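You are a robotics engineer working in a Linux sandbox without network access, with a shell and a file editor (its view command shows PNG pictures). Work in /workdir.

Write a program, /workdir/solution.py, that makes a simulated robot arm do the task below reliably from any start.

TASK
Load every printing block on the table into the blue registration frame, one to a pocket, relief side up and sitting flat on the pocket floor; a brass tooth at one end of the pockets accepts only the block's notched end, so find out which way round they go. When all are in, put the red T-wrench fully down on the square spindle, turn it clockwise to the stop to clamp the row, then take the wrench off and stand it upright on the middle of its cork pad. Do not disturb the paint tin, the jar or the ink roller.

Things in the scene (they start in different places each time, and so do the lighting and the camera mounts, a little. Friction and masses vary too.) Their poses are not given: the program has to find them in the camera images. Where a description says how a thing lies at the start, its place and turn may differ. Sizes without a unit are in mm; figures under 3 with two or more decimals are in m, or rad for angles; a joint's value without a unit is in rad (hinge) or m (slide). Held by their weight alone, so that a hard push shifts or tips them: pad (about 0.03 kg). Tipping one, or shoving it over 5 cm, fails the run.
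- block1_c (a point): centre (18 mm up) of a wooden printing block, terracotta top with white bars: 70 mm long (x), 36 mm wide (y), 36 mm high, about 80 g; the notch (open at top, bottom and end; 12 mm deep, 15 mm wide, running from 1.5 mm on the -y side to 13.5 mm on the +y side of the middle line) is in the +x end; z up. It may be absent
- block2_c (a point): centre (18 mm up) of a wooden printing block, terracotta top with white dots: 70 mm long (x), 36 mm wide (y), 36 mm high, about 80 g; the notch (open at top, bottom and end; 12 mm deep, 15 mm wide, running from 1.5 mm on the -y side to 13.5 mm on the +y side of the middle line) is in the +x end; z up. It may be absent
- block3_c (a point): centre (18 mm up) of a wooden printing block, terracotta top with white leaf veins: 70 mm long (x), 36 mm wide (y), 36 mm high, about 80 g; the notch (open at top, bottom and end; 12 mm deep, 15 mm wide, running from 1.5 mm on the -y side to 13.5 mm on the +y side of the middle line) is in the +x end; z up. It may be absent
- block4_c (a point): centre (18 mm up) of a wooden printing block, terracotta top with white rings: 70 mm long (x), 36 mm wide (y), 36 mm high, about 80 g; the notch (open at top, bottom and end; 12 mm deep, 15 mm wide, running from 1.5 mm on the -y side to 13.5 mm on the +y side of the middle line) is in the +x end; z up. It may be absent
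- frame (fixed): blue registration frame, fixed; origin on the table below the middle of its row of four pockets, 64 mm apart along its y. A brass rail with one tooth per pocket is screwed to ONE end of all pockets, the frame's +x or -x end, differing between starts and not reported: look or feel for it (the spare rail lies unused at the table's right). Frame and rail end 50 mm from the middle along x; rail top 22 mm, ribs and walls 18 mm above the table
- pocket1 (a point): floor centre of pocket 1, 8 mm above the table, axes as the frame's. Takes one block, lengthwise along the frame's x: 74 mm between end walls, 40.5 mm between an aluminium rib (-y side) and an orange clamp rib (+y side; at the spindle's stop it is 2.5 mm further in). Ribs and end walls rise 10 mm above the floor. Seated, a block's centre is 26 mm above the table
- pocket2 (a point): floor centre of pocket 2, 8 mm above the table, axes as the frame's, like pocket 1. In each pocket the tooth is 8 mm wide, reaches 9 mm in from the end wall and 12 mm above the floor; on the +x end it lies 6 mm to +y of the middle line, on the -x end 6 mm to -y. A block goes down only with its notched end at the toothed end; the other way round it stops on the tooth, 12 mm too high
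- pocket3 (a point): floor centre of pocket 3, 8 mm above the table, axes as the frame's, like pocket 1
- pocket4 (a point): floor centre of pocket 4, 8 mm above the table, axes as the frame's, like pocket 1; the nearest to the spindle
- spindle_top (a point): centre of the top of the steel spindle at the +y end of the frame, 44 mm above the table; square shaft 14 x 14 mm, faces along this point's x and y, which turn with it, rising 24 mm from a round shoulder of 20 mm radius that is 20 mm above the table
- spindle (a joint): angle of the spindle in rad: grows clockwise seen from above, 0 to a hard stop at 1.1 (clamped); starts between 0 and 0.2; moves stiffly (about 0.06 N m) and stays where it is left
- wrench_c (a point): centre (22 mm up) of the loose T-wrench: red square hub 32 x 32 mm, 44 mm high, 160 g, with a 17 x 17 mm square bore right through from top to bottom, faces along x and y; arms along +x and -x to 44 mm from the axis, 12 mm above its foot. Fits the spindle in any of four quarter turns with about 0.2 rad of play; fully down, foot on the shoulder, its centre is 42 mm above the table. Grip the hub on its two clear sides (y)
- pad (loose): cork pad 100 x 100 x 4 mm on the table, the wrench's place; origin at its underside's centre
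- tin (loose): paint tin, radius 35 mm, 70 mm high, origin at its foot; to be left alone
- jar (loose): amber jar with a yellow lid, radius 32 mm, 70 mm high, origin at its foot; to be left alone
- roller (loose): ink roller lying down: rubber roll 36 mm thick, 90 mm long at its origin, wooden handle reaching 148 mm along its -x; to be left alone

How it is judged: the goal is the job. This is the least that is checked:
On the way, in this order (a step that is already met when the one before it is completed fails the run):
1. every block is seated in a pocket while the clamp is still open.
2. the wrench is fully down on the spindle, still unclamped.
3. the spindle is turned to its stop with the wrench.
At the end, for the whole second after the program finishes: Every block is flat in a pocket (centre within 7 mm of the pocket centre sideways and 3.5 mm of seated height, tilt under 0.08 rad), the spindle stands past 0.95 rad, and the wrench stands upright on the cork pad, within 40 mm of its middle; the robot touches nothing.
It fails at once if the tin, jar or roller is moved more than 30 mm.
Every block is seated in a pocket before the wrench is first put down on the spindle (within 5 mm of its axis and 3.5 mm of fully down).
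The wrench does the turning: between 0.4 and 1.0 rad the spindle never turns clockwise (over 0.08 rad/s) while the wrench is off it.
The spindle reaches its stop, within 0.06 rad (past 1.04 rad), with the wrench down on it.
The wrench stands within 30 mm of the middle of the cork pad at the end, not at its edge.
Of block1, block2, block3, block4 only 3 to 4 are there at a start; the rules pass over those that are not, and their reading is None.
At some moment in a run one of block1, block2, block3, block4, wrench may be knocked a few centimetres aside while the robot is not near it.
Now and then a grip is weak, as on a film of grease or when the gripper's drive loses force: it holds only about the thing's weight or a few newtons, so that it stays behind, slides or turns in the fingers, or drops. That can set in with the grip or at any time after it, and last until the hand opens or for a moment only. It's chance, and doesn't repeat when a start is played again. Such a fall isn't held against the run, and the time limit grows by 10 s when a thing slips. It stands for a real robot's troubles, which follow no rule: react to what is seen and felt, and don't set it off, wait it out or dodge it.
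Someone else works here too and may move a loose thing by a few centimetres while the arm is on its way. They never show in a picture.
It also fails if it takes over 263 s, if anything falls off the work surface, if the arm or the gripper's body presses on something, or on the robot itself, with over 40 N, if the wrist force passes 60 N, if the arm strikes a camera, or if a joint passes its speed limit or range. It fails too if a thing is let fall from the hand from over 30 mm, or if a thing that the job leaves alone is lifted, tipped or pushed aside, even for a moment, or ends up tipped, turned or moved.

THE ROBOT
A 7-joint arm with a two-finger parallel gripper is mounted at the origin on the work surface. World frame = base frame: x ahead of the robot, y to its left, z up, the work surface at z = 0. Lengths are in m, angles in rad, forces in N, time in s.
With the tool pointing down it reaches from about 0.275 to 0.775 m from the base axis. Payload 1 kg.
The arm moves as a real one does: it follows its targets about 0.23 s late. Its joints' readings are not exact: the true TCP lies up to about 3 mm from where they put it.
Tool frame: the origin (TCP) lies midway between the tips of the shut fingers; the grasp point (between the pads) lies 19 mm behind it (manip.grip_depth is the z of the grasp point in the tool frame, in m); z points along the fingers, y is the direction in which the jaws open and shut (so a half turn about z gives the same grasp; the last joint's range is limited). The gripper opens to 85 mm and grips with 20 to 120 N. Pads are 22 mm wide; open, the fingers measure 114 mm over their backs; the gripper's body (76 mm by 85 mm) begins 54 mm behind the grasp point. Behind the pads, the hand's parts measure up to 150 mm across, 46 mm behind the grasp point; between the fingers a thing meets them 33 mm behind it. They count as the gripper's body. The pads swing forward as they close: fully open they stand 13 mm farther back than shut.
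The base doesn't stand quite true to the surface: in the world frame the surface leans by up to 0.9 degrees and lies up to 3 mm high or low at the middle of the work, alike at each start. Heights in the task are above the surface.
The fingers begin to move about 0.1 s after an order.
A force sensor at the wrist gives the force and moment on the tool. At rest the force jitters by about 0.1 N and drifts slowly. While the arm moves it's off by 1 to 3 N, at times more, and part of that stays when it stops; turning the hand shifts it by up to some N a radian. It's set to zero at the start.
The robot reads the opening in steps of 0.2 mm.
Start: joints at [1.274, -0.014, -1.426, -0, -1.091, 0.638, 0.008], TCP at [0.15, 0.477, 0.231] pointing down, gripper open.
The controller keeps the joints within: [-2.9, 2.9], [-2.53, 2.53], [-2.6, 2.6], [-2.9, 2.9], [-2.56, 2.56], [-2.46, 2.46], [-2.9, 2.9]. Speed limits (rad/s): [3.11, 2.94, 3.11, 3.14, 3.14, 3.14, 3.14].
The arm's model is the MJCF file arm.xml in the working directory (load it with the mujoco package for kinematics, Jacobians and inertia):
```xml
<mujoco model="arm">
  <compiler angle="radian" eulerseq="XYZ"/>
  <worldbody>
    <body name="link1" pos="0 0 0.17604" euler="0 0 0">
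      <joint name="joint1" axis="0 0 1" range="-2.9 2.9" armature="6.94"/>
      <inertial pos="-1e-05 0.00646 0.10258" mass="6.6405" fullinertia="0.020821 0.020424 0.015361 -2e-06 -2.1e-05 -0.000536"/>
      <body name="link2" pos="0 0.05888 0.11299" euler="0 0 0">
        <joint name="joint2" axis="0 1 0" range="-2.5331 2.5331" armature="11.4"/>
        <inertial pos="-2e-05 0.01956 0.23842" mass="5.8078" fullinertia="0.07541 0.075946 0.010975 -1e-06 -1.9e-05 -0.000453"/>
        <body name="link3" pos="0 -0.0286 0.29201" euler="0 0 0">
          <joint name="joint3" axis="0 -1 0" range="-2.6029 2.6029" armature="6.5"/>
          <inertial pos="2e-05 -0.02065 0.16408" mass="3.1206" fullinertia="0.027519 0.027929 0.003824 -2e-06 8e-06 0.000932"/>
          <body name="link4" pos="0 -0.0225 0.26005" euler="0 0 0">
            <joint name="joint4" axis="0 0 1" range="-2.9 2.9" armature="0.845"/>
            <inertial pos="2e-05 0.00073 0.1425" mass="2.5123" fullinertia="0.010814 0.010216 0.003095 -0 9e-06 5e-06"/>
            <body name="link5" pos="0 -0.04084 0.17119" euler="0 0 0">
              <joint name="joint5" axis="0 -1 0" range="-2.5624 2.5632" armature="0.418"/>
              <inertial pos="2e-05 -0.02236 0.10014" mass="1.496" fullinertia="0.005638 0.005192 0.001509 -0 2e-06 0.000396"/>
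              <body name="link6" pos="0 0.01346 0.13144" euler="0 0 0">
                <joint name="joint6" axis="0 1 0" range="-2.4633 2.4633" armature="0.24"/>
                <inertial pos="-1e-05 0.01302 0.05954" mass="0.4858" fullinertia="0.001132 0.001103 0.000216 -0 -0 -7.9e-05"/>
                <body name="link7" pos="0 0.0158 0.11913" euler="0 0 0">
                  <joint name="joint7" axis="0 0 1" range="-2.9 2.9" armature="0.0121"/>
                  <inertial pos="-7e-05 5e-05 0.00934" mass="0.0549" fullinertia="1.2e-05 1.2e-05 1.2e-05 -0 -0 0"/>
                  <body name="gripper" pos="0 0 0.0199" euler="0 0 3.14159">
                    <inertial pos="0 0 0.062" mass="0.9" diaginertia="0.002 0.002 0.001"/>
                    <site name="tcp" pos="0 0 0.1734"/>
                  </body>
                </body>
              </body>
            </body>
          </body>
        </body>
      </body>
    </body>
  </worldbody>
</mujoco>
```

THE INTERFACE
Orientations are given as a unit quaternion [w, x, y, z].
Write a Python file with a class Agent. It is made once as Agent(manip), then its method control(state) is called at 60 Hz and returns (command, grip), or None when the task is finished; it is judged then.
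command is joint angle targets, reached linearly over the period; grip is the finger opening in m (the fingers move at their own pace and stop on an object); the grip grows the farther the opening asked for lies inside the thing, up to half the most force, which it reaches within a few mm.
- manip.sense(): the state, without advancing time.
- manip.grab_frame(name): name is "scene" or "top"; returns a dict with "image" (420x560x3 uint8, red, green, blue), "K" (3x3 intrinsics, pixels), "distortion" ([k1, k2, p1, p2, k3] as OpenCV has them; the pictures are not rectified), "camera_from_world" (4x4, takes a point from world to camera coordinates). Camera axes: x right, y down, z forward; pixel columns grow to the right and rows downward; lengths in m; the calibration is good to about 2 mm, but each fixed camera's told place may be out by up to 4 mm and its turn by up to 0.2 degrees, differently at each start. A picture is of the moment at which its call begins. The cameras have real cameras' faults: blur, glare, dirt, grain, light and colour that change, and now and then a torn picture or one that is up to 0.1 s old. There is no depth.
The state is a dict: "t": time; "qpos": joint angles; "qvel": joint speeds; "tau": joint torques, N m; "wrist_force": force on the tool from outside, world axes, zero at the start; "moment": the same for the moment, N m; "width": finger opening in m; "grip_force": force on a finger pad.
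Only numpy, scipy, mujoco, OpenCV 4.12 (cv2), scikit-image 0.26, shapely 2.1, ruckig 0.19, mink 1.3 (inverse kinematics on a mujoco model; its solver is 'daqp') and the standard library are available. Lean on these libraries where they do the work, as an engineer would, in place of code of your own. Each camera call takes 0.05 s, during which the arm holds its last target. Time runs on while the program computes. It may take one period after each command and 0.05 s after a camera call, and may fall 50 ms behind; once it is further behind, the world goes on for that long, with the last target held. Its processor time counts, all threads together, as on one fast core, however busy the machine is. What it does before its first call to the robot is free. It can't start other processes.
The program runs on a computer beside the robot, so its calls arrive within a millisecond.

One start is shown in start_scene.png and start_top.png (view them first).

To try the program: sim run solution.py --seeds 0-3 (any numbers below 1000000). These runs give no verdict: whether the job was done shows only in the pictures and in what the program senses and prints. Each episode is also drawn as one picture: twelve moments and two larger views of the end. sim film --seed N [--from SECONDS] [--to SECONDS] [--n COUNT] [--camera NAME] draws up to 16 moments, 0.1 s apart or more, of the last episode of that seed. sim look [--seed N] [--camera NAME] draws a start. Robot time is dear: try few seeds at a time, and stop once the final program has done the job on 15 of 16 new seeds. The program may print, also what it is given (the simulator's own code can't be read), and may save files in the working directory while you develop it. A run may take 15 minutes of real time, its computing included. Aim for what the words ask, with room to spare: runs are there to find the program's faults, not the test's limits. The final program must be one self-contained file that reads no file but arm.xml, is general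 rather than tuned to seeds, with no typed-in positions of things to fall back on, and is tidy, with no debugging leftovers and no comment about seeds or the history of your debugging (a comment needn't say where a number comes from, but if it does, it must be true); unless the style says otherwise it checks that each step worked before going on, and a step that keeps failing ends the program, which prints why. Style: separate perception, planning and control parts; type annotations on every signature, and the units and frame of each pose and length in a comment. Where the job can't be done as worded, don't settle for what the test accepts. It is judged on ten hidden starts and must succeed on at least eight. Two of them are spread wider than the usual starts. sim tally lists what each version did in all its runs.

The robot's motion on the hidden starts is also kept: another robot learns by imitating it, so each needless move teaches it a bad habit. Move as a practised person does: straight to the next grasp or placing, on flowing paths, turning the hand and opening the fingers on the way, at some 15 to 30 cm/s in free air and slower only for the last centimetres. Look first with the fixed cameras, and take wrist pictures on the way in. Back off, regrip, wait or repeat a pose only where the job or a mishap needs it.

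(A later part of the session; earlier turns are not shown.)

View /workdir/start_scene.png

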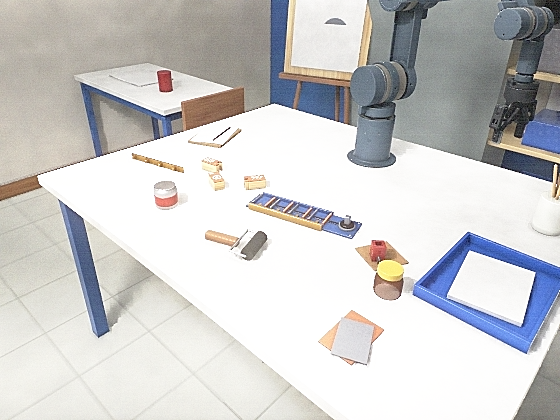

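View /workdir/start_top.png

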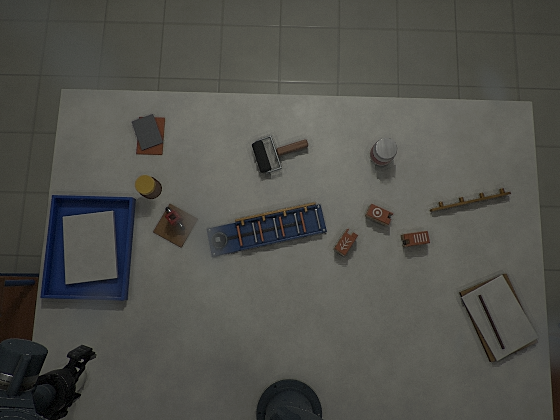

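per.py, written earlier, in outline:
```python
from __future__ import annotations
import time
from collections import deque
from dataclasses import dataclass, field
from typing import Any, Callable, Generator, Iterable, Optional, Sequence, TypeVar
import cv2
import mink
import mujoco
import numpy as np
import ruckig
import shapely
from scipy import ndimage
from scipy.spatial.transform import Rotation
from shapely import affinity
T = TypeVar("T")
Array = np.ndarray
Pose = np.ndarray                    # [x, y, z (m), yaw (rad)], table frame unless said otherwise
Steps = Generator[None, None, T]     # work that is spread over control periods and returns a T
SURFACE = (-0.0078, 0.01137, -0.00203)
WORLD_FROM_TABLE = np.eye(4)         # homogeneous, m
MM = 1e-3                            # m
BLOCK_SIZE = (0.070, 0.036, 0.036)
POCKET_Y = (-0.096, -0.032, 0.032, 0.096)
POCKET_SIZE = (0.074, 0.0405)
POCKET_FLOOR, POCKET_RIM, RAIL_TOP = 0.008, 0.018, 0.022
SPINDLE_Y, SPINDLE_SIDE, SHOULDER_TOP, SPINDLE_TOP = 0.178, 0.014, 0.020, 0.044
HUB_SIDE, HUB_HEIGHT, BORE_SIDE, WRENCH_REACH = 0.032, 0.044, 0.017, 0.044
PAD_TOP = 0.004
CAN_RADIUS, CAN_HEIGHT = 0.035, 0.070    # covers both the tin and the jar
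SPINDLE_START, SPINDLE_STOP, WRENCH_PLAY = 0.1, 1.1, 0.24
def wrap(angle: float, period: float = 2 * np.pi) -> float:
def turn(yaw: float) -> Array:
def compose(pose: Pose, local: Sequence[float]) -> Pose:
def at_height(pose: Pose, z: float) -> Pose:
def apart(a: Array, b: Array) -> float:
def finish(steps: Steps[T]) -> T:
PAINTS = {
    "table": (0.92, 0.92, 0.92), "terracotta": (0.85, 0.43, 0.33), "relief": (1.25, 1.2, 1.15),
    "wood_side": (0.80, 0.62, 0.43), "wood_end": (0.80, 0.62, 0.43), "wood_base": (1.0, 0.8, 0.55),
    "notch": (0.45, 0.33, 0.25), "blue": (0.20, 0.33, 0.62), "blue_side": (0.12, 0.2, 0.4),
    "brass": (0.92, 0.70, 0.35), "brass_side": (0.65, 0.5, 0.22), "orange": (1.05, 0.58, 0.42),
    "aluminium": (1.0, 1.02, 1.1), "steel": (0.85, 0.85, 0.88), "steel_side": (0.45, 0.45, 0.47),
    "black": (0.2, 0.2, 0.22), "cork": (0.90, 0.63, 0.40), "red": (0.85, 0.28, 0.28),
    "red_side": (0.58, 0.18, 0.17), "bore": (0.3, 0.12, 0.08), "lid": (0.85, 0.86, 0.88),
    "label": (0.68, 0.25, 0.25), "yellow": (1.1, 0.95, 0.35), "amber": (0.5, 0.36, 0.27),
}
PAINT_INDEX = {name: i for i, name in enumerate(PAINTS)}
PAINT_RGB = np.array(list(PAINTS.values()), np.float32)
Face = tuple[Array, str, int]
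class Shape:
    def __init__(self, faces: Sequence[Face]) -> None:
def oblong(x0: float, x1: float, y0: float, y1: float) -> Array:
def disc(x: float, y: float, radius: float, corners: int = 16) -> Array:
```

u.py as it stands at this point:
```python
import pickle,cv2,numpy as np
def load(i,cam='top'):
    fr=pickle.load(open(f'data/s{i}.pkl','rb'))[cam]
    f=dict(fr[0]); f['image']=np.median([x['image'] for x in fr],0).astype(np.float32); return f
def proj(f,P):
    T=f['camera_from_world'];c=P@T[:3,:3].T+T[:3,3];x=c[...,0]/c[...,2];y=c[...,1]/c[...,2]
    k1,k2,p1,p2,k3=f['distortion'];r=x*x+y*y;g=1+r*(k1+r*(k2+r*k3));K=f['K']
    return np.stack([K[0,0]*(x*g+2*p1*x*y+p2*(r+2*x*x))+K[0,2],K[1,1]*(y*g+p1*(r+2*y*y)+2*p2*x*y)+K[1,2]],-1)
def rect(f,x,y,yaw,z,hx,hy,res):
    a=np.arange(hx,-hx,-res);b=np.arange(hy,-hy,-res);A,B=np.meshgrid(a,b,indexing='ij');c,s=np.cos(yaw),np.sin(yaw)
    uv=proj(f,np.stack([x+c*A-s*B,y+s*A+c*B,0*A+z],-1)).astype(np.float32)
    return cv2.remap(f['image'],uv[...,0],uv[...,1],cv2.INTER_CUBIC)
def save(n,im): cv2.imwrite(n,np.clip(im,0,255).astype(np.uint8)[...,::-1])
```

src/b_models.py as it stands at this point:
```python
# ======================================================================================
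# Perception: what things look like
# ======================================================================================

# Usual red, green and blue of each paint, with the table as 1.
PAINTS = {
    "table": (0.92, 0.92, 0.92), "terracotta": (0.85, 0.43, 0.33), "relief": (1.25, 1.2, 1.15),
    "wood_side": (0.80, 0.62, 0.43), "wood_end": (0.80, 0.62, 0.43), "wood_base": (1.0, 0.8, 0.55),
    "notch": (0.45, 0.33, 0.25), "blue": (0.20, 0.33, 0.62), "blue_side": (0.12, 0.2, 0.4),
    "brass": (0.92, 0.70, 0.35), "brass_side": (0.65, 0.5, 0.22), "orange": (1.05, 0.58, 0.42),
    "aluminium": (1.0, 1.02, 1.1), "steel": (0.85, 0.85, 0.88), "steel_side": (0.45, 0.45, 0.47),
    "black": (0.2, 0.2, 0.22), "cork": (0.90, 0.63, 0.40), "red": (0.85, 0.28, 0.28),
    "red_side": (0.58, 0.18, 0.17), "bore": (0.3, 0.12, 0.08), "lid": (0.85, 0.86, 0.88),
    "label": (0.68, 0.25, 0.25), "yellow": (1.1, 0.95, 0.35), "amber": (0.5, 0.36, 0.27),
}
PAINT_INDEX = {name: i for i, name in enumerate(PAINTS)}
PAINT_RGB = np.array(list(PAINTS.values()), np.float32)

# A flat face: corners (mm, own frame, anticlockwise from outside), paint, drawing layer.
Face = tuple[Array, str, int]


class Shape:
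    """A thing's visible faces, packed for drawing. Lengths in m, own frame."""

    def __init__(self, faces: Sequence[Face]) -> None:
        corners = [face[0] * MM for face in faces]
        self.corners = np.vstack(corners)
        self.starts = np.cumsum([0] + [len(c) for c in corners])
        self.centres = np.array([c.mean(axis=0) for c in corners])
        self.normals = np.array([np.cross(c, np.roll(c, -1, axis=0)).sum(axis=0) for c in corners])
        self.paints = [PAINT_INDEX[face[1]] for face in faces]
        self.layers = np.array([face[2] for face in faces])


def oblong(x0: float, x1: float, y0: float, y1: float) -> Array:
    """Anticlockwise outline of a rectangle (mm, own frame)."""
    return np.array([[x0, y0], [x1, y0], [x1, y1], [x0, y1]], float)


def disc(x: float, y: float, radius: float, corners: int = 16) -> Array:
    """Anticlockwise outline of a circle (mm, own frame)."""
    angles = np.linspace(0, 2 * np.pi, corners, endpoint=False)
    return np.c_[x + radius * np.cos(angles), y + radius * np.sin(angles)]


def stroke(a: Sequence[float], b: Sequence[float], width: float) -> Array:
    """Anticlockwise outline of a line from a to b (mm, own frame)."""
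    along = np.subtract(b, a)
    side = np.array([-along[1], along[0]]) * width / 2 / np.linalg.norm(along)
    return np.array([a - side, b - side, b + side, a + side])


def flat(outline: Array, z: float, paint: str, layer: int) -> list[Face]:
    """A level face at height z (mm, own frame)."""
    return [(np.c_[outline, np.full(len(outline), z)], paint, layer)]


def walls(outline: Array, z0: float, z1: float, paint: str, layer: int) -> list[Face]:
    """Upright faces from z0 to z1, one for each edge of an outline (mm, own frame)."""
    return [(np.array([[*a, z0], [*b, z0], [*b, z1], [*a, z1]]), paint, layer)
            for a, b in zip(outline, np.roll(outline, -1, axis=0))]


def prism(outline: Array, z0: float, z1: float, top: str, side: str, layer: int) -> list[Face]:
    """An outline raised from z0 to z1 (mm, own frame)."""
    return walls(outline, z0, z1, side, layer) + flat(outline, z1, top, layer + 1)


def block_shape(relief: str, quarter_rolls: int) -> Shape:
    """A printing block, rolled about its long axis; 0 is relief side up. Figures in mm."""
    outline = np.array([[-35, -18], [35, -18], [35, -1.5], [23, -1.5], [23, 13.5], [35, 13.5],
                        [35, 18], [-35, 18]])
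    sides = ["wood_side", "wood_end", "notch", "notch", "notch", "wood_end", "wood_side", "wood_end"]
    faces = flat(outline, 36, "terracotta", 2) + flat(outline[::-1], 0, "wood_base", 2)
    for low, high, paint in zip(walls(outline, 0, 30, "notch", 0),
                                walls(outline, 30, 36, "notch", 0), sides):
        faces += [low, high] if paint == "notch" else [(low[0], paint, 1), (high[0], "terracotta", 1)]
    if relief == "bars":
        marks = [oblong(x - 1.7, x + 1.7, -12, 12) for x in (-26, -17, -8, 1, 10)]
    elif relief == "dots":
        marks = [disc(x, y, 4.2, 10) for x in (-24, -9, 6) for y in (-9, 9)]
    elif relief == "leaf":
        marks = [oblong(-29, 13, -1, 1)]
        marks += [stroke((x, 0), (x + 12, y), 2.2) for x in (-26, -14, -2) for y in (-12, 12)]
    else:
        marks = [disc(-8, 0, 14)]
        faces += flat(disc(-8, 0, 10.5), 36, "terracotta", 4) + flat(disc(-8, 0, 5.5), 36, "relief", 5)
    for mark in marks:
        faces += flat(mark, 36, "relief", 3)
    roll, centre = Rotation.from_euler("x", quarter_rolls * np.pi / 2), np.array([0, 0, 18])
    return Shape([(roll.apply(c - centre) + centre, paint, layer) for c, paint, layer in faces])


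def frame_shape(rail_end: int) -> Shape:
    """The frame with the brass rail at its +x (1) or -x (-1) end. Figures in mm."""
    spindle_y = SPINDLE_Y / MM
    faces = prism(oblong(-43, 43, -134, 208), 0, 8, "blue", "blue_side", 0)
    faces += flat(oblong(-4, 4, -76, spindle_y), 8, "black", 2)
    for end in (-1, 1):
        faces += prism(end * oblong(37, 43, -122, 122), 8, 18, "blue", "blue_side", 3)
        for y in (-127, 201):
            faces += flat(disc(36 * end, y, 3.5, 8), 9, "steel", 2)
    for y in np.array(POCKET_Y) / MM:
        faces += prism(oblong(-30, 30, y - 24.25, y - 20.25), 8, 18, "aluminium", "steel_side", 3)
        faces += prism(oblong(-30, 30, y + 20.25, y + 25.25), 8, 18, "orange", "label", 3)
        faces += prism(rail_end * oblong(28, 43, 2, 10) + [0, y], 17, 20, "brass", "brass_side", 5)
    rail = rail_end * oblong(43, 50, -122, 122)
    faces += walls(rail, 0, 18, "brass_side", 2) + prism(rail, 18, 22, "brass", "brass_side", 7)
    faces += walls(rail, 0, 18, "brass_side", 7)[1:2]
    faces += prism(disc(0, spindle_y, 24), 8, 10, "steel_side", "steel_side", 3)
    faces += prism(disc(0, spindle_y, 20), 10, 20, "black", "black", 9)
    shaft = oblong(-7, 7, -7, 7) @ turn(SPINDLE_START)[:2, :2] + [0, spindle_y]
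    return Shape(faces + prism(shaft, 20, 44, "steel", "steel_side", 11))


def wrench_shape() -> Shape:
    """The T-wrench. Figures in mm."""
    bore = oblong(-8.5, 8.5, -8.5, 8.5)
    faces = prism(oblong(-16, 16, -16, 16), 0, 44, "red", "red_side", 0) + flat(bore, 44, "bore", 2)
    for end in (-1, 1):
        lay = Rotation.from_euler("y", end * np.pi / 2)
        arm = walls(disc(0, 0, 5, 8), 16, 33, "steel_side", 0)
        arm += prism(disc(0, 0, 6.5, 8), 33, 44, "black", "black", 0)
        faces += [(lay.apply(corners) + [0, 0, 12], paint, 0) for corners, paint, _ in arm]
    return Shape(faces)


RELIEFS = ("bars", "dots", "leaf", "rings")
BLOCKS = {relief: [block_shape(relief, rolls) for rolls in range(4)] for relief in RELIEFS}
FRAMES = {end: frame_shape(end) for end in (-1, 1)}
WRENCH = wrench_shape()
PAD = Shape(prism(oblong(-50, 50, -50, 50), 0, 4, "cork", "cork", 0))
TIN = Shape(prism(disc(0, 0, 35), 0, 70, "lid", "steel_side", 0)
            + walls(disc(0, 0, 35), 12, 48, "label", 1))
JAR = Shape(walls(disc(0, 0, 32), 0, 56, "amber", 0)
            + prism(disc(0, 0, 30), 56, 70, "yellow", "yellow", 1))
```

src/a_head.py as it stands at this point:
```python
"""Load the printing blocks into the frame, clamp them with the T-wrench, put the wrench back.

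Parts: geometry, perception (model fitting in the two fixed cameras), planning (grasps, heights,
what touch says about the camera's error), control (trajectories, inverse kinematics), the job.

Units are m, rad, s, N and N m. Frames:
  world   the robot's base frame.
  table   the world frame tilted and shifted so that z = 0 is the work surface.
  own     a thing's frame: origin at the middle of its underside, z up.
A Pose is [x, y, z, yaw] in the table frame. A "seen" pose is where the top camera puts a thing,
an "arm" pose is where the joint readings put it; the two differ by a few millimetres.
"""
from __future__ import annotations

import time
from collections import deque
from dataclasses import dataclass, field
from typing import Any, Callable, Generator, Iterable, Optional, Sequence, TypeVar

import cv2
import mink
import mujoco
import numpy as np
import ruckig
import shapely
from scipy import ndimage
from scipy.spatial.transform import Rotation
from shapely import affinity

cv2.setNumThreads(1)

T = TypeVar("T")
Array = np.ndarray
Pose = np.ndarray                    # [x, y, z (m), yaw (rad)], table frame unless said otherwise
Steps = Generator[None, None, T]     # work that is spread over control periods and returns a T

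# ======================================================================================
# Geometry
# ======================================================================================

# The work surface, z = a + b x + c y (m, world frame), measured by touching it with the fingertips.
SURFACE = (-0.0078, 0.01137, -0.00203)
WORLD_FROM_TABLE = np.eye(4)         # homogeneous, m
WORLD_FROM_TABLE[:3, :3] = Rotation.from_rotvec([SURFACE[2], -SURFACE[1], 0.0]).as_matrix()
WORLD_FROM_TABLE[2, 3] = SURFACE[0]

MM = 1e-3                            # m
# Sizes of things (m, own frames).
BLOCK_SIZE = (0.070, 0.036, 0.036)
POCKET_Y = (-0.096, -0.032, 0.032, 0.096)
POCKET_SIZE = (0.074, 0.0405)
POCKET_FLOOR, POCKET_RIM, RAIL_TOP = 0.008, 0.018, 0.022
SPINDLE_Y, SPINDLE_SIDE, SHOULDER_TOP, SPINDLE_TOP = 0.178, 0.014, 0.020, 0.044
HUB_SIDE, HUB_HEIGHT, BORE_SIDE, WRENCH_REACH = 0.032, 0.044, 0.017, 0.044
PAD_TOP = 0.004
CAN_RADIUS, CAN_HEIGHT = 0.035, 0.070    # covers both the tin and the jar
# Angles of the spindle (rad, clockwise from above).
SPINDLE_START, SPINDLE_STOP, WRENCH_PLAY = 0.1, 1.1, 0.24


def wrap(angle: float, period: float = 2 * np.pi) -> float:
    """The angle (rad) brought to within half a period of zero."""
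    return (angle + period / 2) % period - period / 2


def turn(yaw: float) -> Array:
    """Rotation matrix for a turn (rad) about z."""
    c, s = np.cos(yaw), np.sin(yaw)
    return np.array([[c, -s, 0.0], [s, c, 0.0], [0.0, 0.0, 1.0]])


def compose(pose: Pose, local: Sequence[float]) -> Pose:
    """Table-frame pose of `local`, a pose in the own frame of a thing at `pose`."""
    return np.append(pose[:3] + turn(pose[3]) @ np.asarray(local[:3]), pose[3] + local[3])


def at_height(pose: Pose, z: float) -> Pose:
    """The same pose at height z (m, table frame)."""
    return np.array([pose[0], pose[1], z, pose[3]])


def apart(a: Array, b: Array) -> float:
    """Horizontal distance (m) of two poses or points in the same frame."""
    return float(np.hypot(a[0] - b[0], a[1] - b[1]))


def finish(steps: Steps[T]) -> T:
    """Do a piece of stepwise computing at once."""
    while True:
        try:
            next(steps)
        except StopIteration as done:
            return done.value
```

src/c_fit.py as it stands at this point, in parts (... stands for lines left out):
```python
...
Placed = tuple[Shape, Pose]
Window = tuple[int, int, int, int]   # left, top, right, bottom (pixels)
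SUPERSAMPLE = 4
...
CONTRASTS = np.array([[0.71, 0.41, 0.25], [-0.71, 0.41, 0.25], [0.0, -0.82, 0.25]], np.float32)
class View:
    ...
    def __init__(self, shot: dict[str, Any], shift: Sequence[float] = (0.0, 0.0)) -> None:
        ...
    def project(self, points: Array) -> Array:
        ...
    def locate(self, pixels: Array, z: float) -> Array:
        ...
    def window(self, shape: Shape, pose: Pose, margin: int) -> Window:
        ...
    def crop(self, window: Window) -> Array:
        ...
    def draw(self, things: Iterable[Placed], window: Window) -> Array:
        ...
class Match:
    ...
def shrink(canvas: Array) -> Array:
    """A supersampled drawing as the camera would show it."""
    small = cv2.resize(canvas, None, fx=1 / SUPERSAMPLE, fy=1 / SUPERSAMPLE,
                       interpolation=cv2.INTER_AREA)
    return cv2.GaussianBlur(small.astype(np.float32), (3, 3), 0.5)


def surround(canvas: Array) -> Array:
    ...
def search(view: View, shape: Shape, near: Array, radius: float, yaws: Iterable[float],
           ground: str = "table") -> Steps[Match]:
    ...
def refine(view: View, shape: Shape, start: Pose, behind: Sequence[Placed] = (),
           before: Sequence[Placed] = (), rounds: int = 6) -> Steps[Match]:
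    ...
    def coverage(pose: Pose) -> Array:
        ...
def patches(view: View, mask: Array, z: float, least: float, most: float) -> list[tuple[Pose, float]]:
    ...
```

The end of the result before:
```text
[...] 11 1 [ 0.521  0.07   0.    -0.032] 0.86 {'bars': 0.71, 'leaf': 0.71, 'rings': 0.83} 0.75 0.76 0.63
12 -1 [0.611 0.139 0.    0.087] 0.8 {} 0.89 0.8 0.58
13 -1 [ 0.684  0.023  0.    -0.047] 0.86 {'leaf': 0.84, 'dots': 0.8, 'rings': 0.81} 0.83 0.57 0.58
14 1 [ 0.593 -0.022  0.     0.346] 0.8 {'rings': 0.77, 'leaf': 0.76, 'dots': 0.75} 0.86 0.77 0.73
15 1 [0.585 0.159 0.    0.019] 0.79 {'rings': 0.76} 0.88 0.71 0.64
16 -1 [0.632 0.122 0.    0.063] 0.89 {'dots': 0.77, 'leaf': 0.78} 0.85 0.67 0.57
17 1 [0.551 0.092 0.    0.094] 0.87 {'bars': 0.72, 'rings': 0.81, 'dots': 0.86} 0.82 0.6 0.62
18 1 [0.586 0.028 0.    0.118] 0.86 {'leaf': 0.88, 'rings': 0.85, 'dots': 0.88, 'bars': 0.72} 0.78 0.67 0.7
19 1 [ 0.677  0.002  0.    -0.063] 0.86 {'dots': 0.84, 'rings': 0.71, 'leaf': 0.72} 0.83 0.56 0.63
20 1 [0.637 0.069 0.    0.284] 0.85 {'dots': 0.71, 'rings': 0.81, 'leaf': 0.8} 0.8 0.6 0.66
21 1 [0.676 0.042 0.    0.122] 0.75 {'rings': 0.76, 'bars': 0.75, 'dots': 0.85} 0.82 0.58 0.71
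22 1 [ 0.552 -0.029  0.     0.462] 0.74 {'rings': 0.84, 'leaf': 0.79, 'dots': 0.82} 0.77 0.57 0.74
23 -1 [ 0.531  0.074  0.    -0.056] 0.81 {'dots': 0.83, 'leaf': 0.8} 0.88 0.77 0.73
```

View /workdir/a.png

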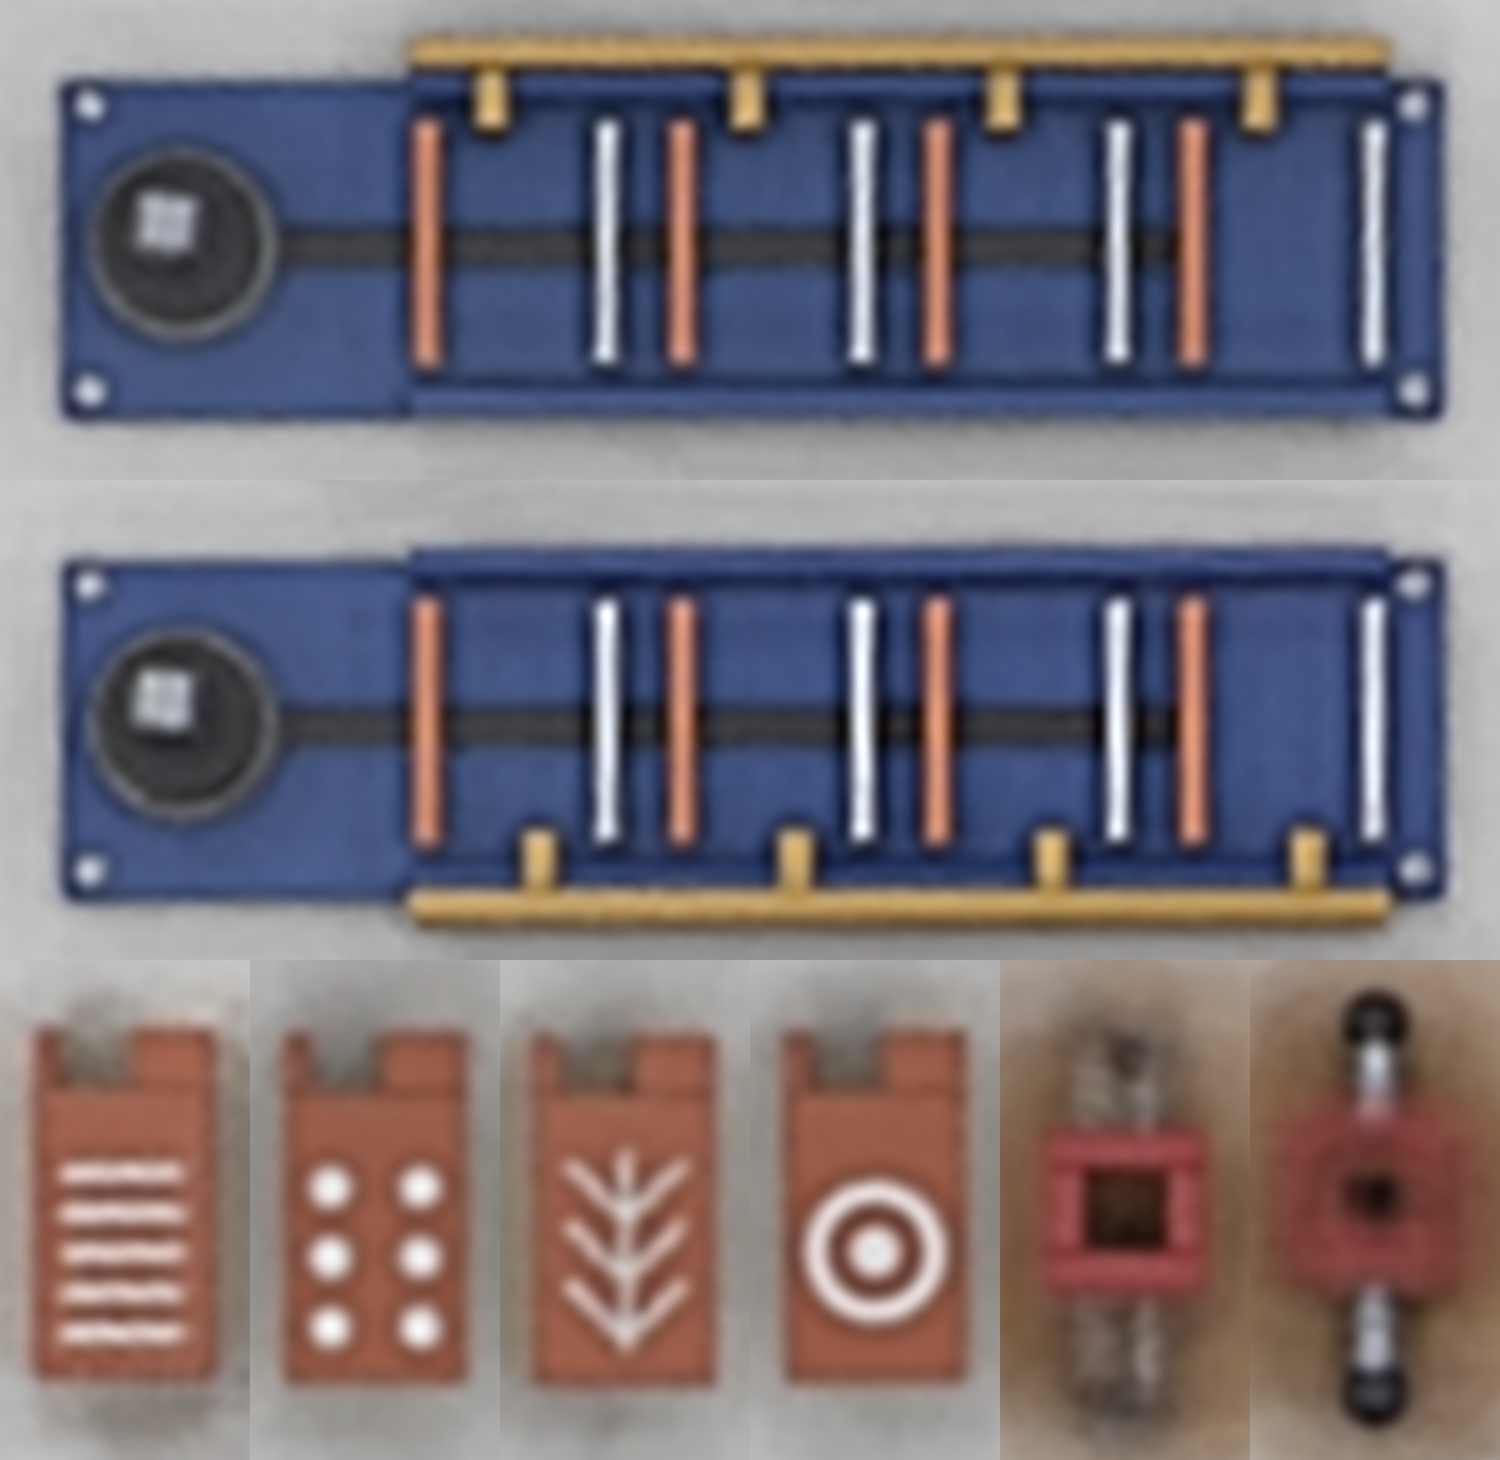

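```bash
cd /workdir; export OMP_NUM_THREADS=1
sed -i 's/= 0.178, 0.014/= 0.180, 0.014/' src/a_head.py
python - <<'E'
s=open('src/b_models.py').read()
for a,b in [("oblong(x - 1.7, x + 1.7, -12, 12) for x in (-26, -17, -8, 1, 10)","oblong(x - 1.3, x + 1.3, -12.5, 12.5) for x in (-25, -17, -9, -1, 7)"),
("4.2, 10) for x in (-24, -9, 6)","3.9, 10) for x in (-23, -9, 5)"),("oblong(-29, 13, -1, 1)","oblong(-29, 11, -0.8, 0.8)"),
("(x + 12, y), 2.2) for x in (-26, -14, -2)","(x + 12, y), 1.6) for x in (-27, -15, -3)"),("disc(-8, 0, 14)","disc(-9, 0, 13.8)"),("disc(-8, 0, 10.5)","disc(-9, 0, 9.8)"),("disc(-8, 0, 5.5)","disc(-9, 0, 5)"),
("-134, 208","-137, 211"),("(-127, 201)","(-129.5, 204)"),("y - 24.25, y - 20.25","y - 24.9, y - 20.6"),("y + 20.25, y + 25.25","y + 20.4, y + 24.7"),
('16, 33, "steel_side"','16, 31, "steel"'),("33, 44, \"black\"","31, 43, \"black\""),("disc(0, 0, 5, 8)","disc(0, 0, 4, 8)")]:
    assert a in s,a; s=s.replace(a,b)
open('src/b_models.py','w').write(s)
E
cat src/[abc]_*.py > per.py; python t1.py | head -8; cat > t3.py <<'E'
from per import *
import u,pickle
out=pickle.load(open('fits.pkl','rb'));rows=[]
for i in (4,10):
  o=out[i]
  for cam in('scene','top'):
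    v=View(u.load(i,cam));th=[(BLOCKS[k][0],o[k]) for k in RELIEFS if k in o]+[(FRAMES[o['frame'][0]],o['frame'][1]),(PAD,o['pad']),(WRENCH,o['wrench'])]
    syn=shrink(PAINT_RGB[v.draw(th,(0,0,560,420))])
    pts=[[0,0,.02],o['dots'][:3]+[0,0,.02],o['wrench'][:3]+[0,0,.02],compose(o['frame'][1],[0,.14,.02,0])[:3],[.73,-.27,.03]]
    for im in (v.rgb,syn)[:2 if cam=='scene' else 1]:
        rows.append(np.hstack([cv2.resize(cv2.getRectSubPix(im,(75,55),tuple(map(float,np.round(c)))),None,fx=4,fy=4,interpolation=cv2.INTER_CUBIC) for c in v.project(np.array(pts))])*200)
u.save('a.png',np.vstack(rows))
E
python t3.py
```

View /workdir/a.png

```text
0 -1 [ 0.671 -0.001  0.    -0.043] 0.8 {'dots': 0.89, 'bars': 0.77, 'rings': 0.85, 'leaf': 0.83} 0.43 0.53 0.77
1 -1 [ 0.692 -0.017  0.     0.066] 0.92 {'rings': 0.87, 'bars': 0.8, 'dots': 0.83, 'leaf': 0.83} 0.86 0.72 0.66
2 -1 [ 0.605  0.03   0.    -0.012] 0.83 {'leaf': 0.82, 'bars': 0.84, 'rings': 0.83} 0.84 0.7 0.67
3 -1 [ 0.668 -0.03   0.     0.   ] 0.78 {'bars': 0.78, 'dots': 0.75, 'leaf': 0.77, 'rings': 0.77} 0.87 0.69 0.77
4 -1 [ 0.671 -0.028  0.     0.114] 0.86 {'dots': 0.77, 'rings': 0.8, 'leaf': 0.84, 'bars': 0.8} 0.86 0.77 0.92
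5 1 [0.659 0.005 0.    0.162] 0.9 {'rings': 0.9, 'leaf': 0.82, 'dots': 0.86} 0.85 0.6 0.62
6 1 [ 0.617  0.05   0.    -0.09 ] 0.85 {'rings': 0.84, 'dots': 0.88, 'bars': 0.84, 'leaf': 0.8} 0.8 0.71 0.67
7 -1 [ 0.658  0.01   0.    -0.127] 0.83 {'leaf': 0.88, 'bars': 0.76, 'dots': 0.83, 'rings': 0.8} 0.77 0.74 0.74
```

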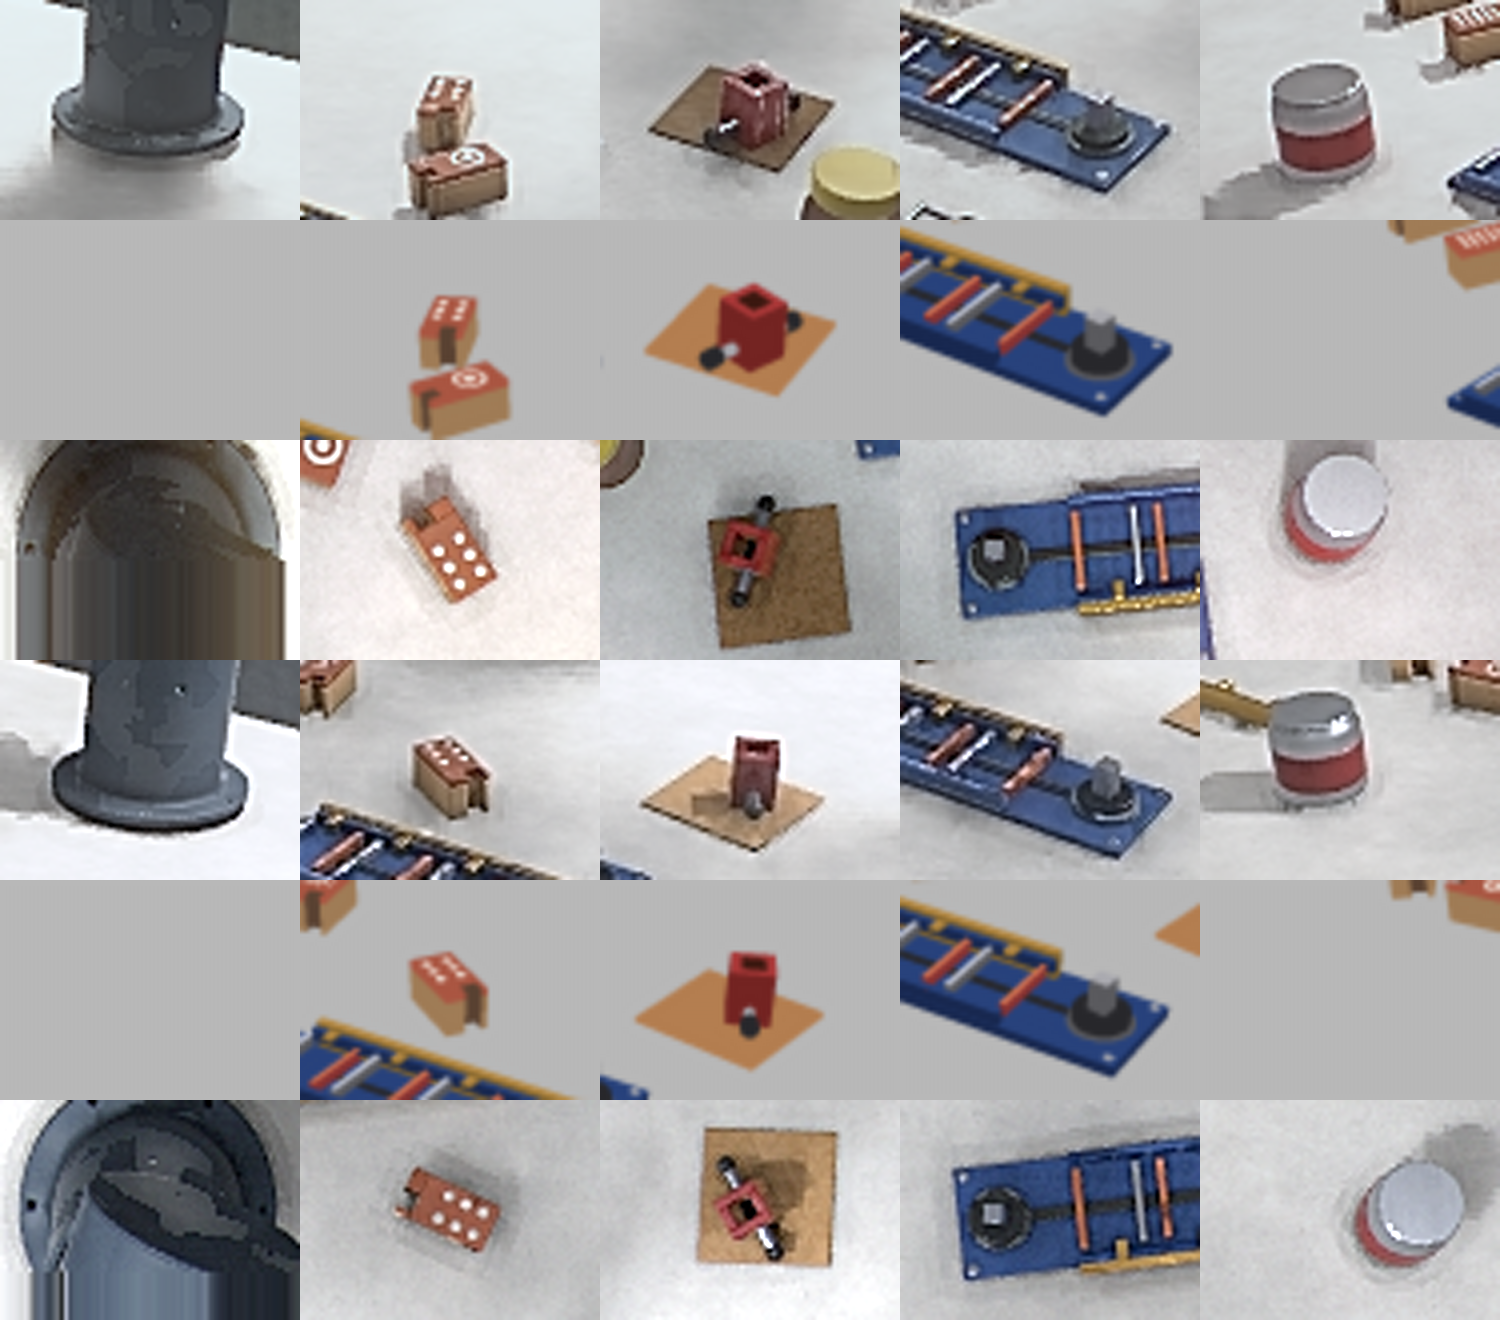

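```bash
cd /workdir; export OMP_NUM_THREADS=1
sed -i 's/    return cv2.GaussianBlur(small.astype(np.float32), (3, 3), 0.5)/    return small.astype(np.float32)/' src/c_fit.py
sed -i 's/12, 48, "label"/8, 44, "label"/; s/prism(disc(0, 0, 35), 0, 70, "lid", "steel_side", 0)/prism(disc(0, 0, 33), 0, 70, "lid", "steel_side", 0)/' src/b_models.py
cat src/[abc]_*.py > per.py; python t1.py >/dev/null; cat > t4.py <<'E'
from per import *
import u,pickle
np.set_printoptions(precision=1,suppress=True,linewidth=200)
out=pickle.load(open('fits.pkl','rb'));col={'top':{},'scene':{}};E=[];ref={}
for i,o in out.items():
    th={k:(BLOCKS[k][0],o[k]) for k in RELIEFS if k in o};th.update(frame=(FRAMES[o['frame'][0]],o['frame'][1]),pad=(PAD,o['pad']),wrench=(WRENCH,o['wrench']))
    v=View(u.load(i,'scene'));sh,p=th['frame'];m=finish(search(v,sh,p,.02,[p[3]]));m=finish(refine(v,sh,m.pose));d=m.pose-p
    v=View(u.load(i,'scene'),d[:2]);s=f'{i} F{d[[0,1,3]]*1e3} {m.score:.2f}'
    for k,(sh,p) in th.items():
        if k=='frame':continue
        m=finish(refine(v,sh,p,[th['pad']] if k=='wrench' else [],[th['wrench']] if k=='pad' else []));s+=f' {k[0]}{((m.pose-p)[[0,1,3]]*1e3).round().astype(int)} {m.score:.2f}'
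    print(s)
    vt=View(u.load(i))
    for c,vv in(('top',vt),('scene',v)):
        cv=vv.draw(th.values(),(0,0,560,420))
        for n,p in PAINT_INDEX.items():
            mk=shrink((cv==p).astype(np.float32))>.75
            if mk.any(): col[c].setdefault(n,[]).append(vv.rgb[mk].mean(0))
    A,Rr=np.meshgrid(np.linspace(-1.2,1.2,40),np.arange(.07,.12,.0005),indexing='ij')
    uv=vt.project(np.stack([Rr*np.cos(A),Rr*np.sin(A),0*A+.01],-1).reshape(-1,3)).reshape(*A.shape,2).astype(np.float32)
    g=ndimage.gaussian_filter1d(cv2.remap(vt.rgb,uv[...,0],uv[...,1],cv2.INTER_LINEAR).sum(2),3,order=1);r=Rr[0][g.argmax(1)]
    M=np.c_[np.cos(A[:,0]),np.sin(A[:,0])];c=np.linalg.lstsq(M,r-.1,rcond=None)[0];e=list(c*1e3)
    c3=np.linalg.lstsq(np.c_[M,np.ones(40)],r,rcond=None)[0]
    for nm,(x,y) in dict(c=(.82,.42),n=(.28,-.6)).items():
        im=u.rect(u.load(i),x,y,0,0,.09 if nm=='c' else .12,.09,.001);im=cv2.GaussianBlur((im[...,0]-im[...,2])/im.sum(2),(0,0),2);ref.setdefault(nm,im)
        try: W=cv2.findTransformECC(ref[nm],im,np.eye(2,3,dtype=np.float32),cv2.MOTION_TRANSLATION)[1];e+=[-W[1,2],-W[0,2]]
        except: e+=[np.nan]*2
    E.append(e+list(c3*1e3))
E=np.array(E);print(E);print(np.nanstd(E,0),np.nanstd(E[:,2:4]-E[:,:2],0),np.nanstd(E[:,4:6]-E[:,:2],0),E.mean(0))
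np.set_printoptions(precision=2)
for n in PAINTS: print(n,[np.median(col[c][n],0) for c in col if n in col[c]])
E
python t4.py
```

```text
0 F[-11.3  -3.2   0.5] 0.73 b[-1 -2 31] 0.69 d[-1 -1 11] 0.75 l[ 0 -1 -6] 0.64 r[ 0 -2  5] 0.70 p[ -3   7 165] -0.26 w[-2 -3 45] 0.11
1 F[ 8.6  0.1 -2.5] 0.68 b[ 2  0 15] 0.70 d[  2   0 -13] 0.73 l[ 3  2 -6] 0.67 r[  6   5 -34] 0.75 p[  3  -1 -16] 0.70 w[ 4 -2 79] 0.71
2 F[-0.6  7.5 -2. ] 0.70 b[ 4  4 11] 0.77 l[ 5  6 32] 0.75 r[  3   5 -22] 0.78 p[ 1 -1 -6] 0.82 w[ 3 -2 13] 0.73
3 F[0.8 2.5 4.4] 0.74 b[ 2  1 48] 0.58 d[ 1  0 15] 0.64 l[ 1  0 16] 0.77 r[  0   0 -27] 0.76 p[1 1 2] 0.81 w[  2   0 -28] 0.78
4 F[-0.  -0.   3.1] 0.68 b[ 3 -1  3] 0.71 d[ 4  0 27] 0.67 l[  3  -2 -19] 0.71 r[  1  -1 -18] 0.62 p[-1  0  8] 0.66 w[-2  0 36] 0.57
5 F[ 1.7 -2.7  4.1] 0.81 d[ 0 -2 12] 0.74 l[  0  -2 -15] 0.69 r[ 0 -1 24] 0.76 p[-3  1 -1] 0.78 w[-1  0 48] 0.70
6 F[ 5.1  1.3 -3.2] 0.72 b[0 1 0] 0.67 d[ 1  1 34] 0.66 l[ 2  2 -1] 0.45 r[ 1  1 22] 0.70 p[ 1  0 -7] 0.61 w[ 1  1 53] 0.62
7 F[-1.7  1.8 -2.3] 0.73 b[ 0  1 -9] 0.80 d[-1  0  0] 0.74 l[-2  1  1] 0.76 r[-2  0 25] 0.76 p[  0   2 -13] 0.71 w[ 0  1 10] 0.67
8 F[2.3 2.9 1.9] 0.42 b[ 3  2 62] 0.69 d[3 1 8] 0.62 l[  3   2 -11] 0.64 r[  1   1 -81] 0.63 p[  1   2 -19] 0.55 w[3 1 9] 0.74
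9 F[-3.8  4.4  3.6] 0.79 b[  1   0 -11] 0.67 d[  2   1 -11] 0.71 r[  2   3 -22] 0.70 p[-1  0 -1] 0.60 w[  1  -2 -29] 0.76
10 F[2.4 6.2 0.1] 0.74 b[ 4  3 21] 0.74 d[  2   0 -18] 0.74 l[ 3  2 22] 0.78 r[ 2  0 14] 0.70 p[ 2  1 -4] 0.69 w[  3   0 -42] 0.78
11 F[ 3.3 -1.5 -0.5] 0.55 b[  2   2 -24] 0.58 l[  1   0 -26] 0.68 r[ 0 -1  1] 0.66 p[  1   0 -19] 0.65 w[ 0 -1 25] 0.67
12 F[ 3.4  2.8 -0.8] 0.70 p[ 4 -1 -3] 0.75 w[  5   1 -42] 0.72
13 F[-5.3 -0.  -2.7] 0.76 b[  2   2 -14] 0.74 d[ 2  2 -9] 0.73 l[  0   0 -19] 0.53 r[  0   1 -35] 0.73 p[ 1  0 10] 0.75 w[3 0 5] 0.74
14 F[6.7 2.6 1.9] 0.77 b[ 2  3 21] 0.65 d[0 1 8] 0.68 l[ 2  5 -5] 0.74 r[ 2  2 19] 0.74 p[0 0 0] 0.50 w[ 0 -2 46] 0.71
15 F[5.2 2.5 4.3] 0.76 r[  1   4 -18] 0.73 p[  0   1 -15] 0.67 w[  1   1 -19] 0.73
16 F[ 7.7 12.1 -2.3] 0.65 d[  3   4 -12] 0.64 l[  2   3 -20] 0.57 p[  1  -1 -10] 0.65 w[  3   0 -19] 0.70
17 F[10.7 -3.1  3. ] 0.80 b[ 2  2 12] 0.77 d[ -2  -2 -24] 0.42 r[ 0  0 48] 0.71 p[ 0 -1  0] 0.78 w[  1  -1 -14] 0.81
18 F[ 6.   7.5 -2.1] 0.71 b[ 0  3 16] 0.67 d[ 0  0 -2] 0.70 l[ 0  3 39] 0.73 r[ 2  4 26] 0.70 p[ 0 -1 -8] 0.66 w[  1   0 -70] 0.68
19 F[-4.3 -3.4 -4.9] 0.72 d[ 0  0 13] 0.68 r[-1 -1 41] 0.60 p[  0   2 -15] 0.69 w[ 0  2 49] 0.76
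20 F[-0.7  0.8 -5.9] 0.51 d[  1   4 -51] 0.64 l[  1   1 -21] 0.64 r[-1  2 -8] 0.58 p[ 3  1 -8] 0.70 w[  2   2 -38] 0.70
21 F[-6.  -5.2  4. ] 0.67 b[  4   2 -22] 0.77 d[2 2 9] 0.78 r[ 2  1 28] 0.77 p[ 0  1 -6] 0.76 w[  2   1 -18] 0.74
22 F[-2.   6.1  4. ] 0.79 b[0 0 2] 0.75 d[-1  1  0] 0.78 l[  1   1 -24] 0.80 r[1 2 2] 0.76 p[ 0 -1 -5] 0.79 w[  0  -1 -12] 0.77
23 F[-2.5  6.7  2. ] 0.74 b[0 1 2] 0.70 d[0 0 4] 0.73 l[1 1 4] 0.72 p[ 0  0 -1] 0.74 w[  1   1 -42] 0.72
[[ -2.9   1.2   0.    0.   -0.    0.   10.4   1.2  89.1]
 [-10.4   6.9  -8.2   5.7  -4.6   7.3   0.8   6.9  90.8]
 [ -3.6   0.4   1.3   0.2   2.7  -2.    6.2   0.4  91.9]
 [ -8.7  -2.2  -4.2  -3.6  -2.6  -5.4   0.   -2.2  92.8]
 [-10.7  -0.4  -7.   -4.   -6.7  -0.4  -5.2  -0.4  95.5]
 [ -8.4   1.3  -4.7  -2.   -4.9   0.4   2.    1.3  91.5]
 [ -9.5  -2.2  -8.   -2.2  -2.1  -5.   -1.8  -2.2  93.7]
 [ -9.9  -2.5  -6.9  -2.4  -2.6  -3.8   0.1  -2.5  91.8]
 [ -6.    0.1  -3.7  -3.3  -2.5  -3.    7.8   0.1  88.6]
 [ -2.1   1.    0.9  -0.3   1.8   0.4   6.5   1.   92.9]
 [ -5.1   0.   -3.5  -3.1  -3.6  -0.4  10.7   0.   87.1]
 [ -9.1  -2.7 -10.7  -1.9  -6.4  -3.3   8.2  -2.7  85.9]
 [ -6.7   6.   -3.2   0.1   0.6  -1.5  -2.4   6.   96.5]
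 [ -5.9  -0.7  -1.9   0.4  -0.3  -1.4  -0.9  -0.7  95.9]
 [-11.2   2.   -8.1   2.8  -4.3   0.5  -0.6   2.   91.3]
 [ -9.5   2.4  -5.6   1.8  -1.9   1.1  -0.2   2.4  92.3]
 [-11.6   5.4  -6.5  -5.7  -5.9  -5.3  18.4   5.4  75.4]
 [-11.9   3.9 -10.1   3.1  -6.5   3.6   0.2   3.9  90. ]
 [ -6.7   1.   -5.1  -0.5  -1.6   2.2  -2.3   1.   96.4]
 [ -4.5   3.8  -4.9   2.5   2.4   3.6   4.1   3.8  93. ]
 [ -8.   -3.   -5.8  -4.3  -1.1  -6.2  12.2  -3.   83.4]
 [ -6.1   5.3  -0.1   4.6  -1.1   2.    3.5   5.3  92.1]
 [ -9.8  -0.5  -5.2  -2.8  -4.9  -2.8   0.6  -0.5  91.5]
 [ -8.5  -1.1  -3.3  -4.7  -3.3  -3.2   1.6  -1.1  91.8]]
[2.7 2.8 3.2 3.  2.7 3.2 5.5 2.8 4.5] [1.7 2.5] [1.7 2.5] [-7.8  1.  -4.8 -0.8 -2.5 -1.   3.3  1.  90.9]
table [array([0.82, 0.83, 0.82], dtype=float32), array([0.68, 0.68, 0.69], dtype=float32)]
terracotta [array([0.74, 0.48, 0.39], dtype=float32), array([0.73, 0.53, 0.45], dtype=float32)]
relief [array([1.19, 1.08, 1.08], dtype=float32), array([1.12, 1.04, 1.04], dtype=float32)]
wood_side [array([0.71, 0.61, 0.5 ], dtype=float32), array([0.69, 0.6 , 0.49], dtype=float32)]
wood_end [array([0.73, 0.63, 0.53], dtype=float32), array([0.65, 0.6 , 0.53], dtype=float32)]
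wood_base []
notch [array([0.55, 0.41, 0.35], dtype=float32), array([0.42, 0.3 , 0.21], dtype=float32)]
blue [array([0.31, 0.38, 0.59], dtype=float32), array([0.42, 0.46, 0.61], dtype=float32)]
blue_side [array([0.24, 0.32, 0.46], dtype=float32), array([0.27, 0.28, 0.36], dtype=float32)]
brass [array([0.94, 0.78, 0.51], dtype=float32), array([0.75, 0.69, 0.6 ], dtype=float32)]
brass_side [array([0.53, 0.44, 0.33], dtype=float32), array([0.54, 0.46, 0.32], dtype=float32)]
orange [array([1.05, 0.72, 0.62], dtype=float32), array([1.04, 0.84, 0.83], dtype=float32)]
aluminium [array([1.1 , 1.14, 1.19], dtype=float32), array([0.98, 0.98, 1.04], dtype=float32)]
steel [array([0.81, 0.82, 0.89], dtype=float32), array([0.68, 0.65, 0.67], dtype=float32)]
steel_side [array([0.4 , 0.42, 0.46], dtype=float32), array([0.3 , 0.31, 0.39], dtype=float32)]
black [array([0.27, 0.27, 0.28], dtype=float32), array([0.36, 0.34, 0.35], dtype=float32)]
cork [array([0.71, 0.54, 0.4 ], dtype=float32), array([0.75, 0.62, 0.51], dtype=float32)]
red [array([0.76, 0.35, 0.35], dtype=float32), array([0.75, 0.51, 0.51], dtype=float32)]
red_side [array([0.58, 0.33, 0.27], dtype=float32), array([0.51, 0.31, 0.28], dtype=float32)]
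bore [array([0.28, 0.12, 0.08], dtype=float32), array([0.4 , 0.16, 0.15], dtype=float32)]
lid []
label [array([0.38, 0.26, 0.31], dtype=float32), array([0.49, 0.33, 0.29], dtype=float32)]
yellow []
amber []
```

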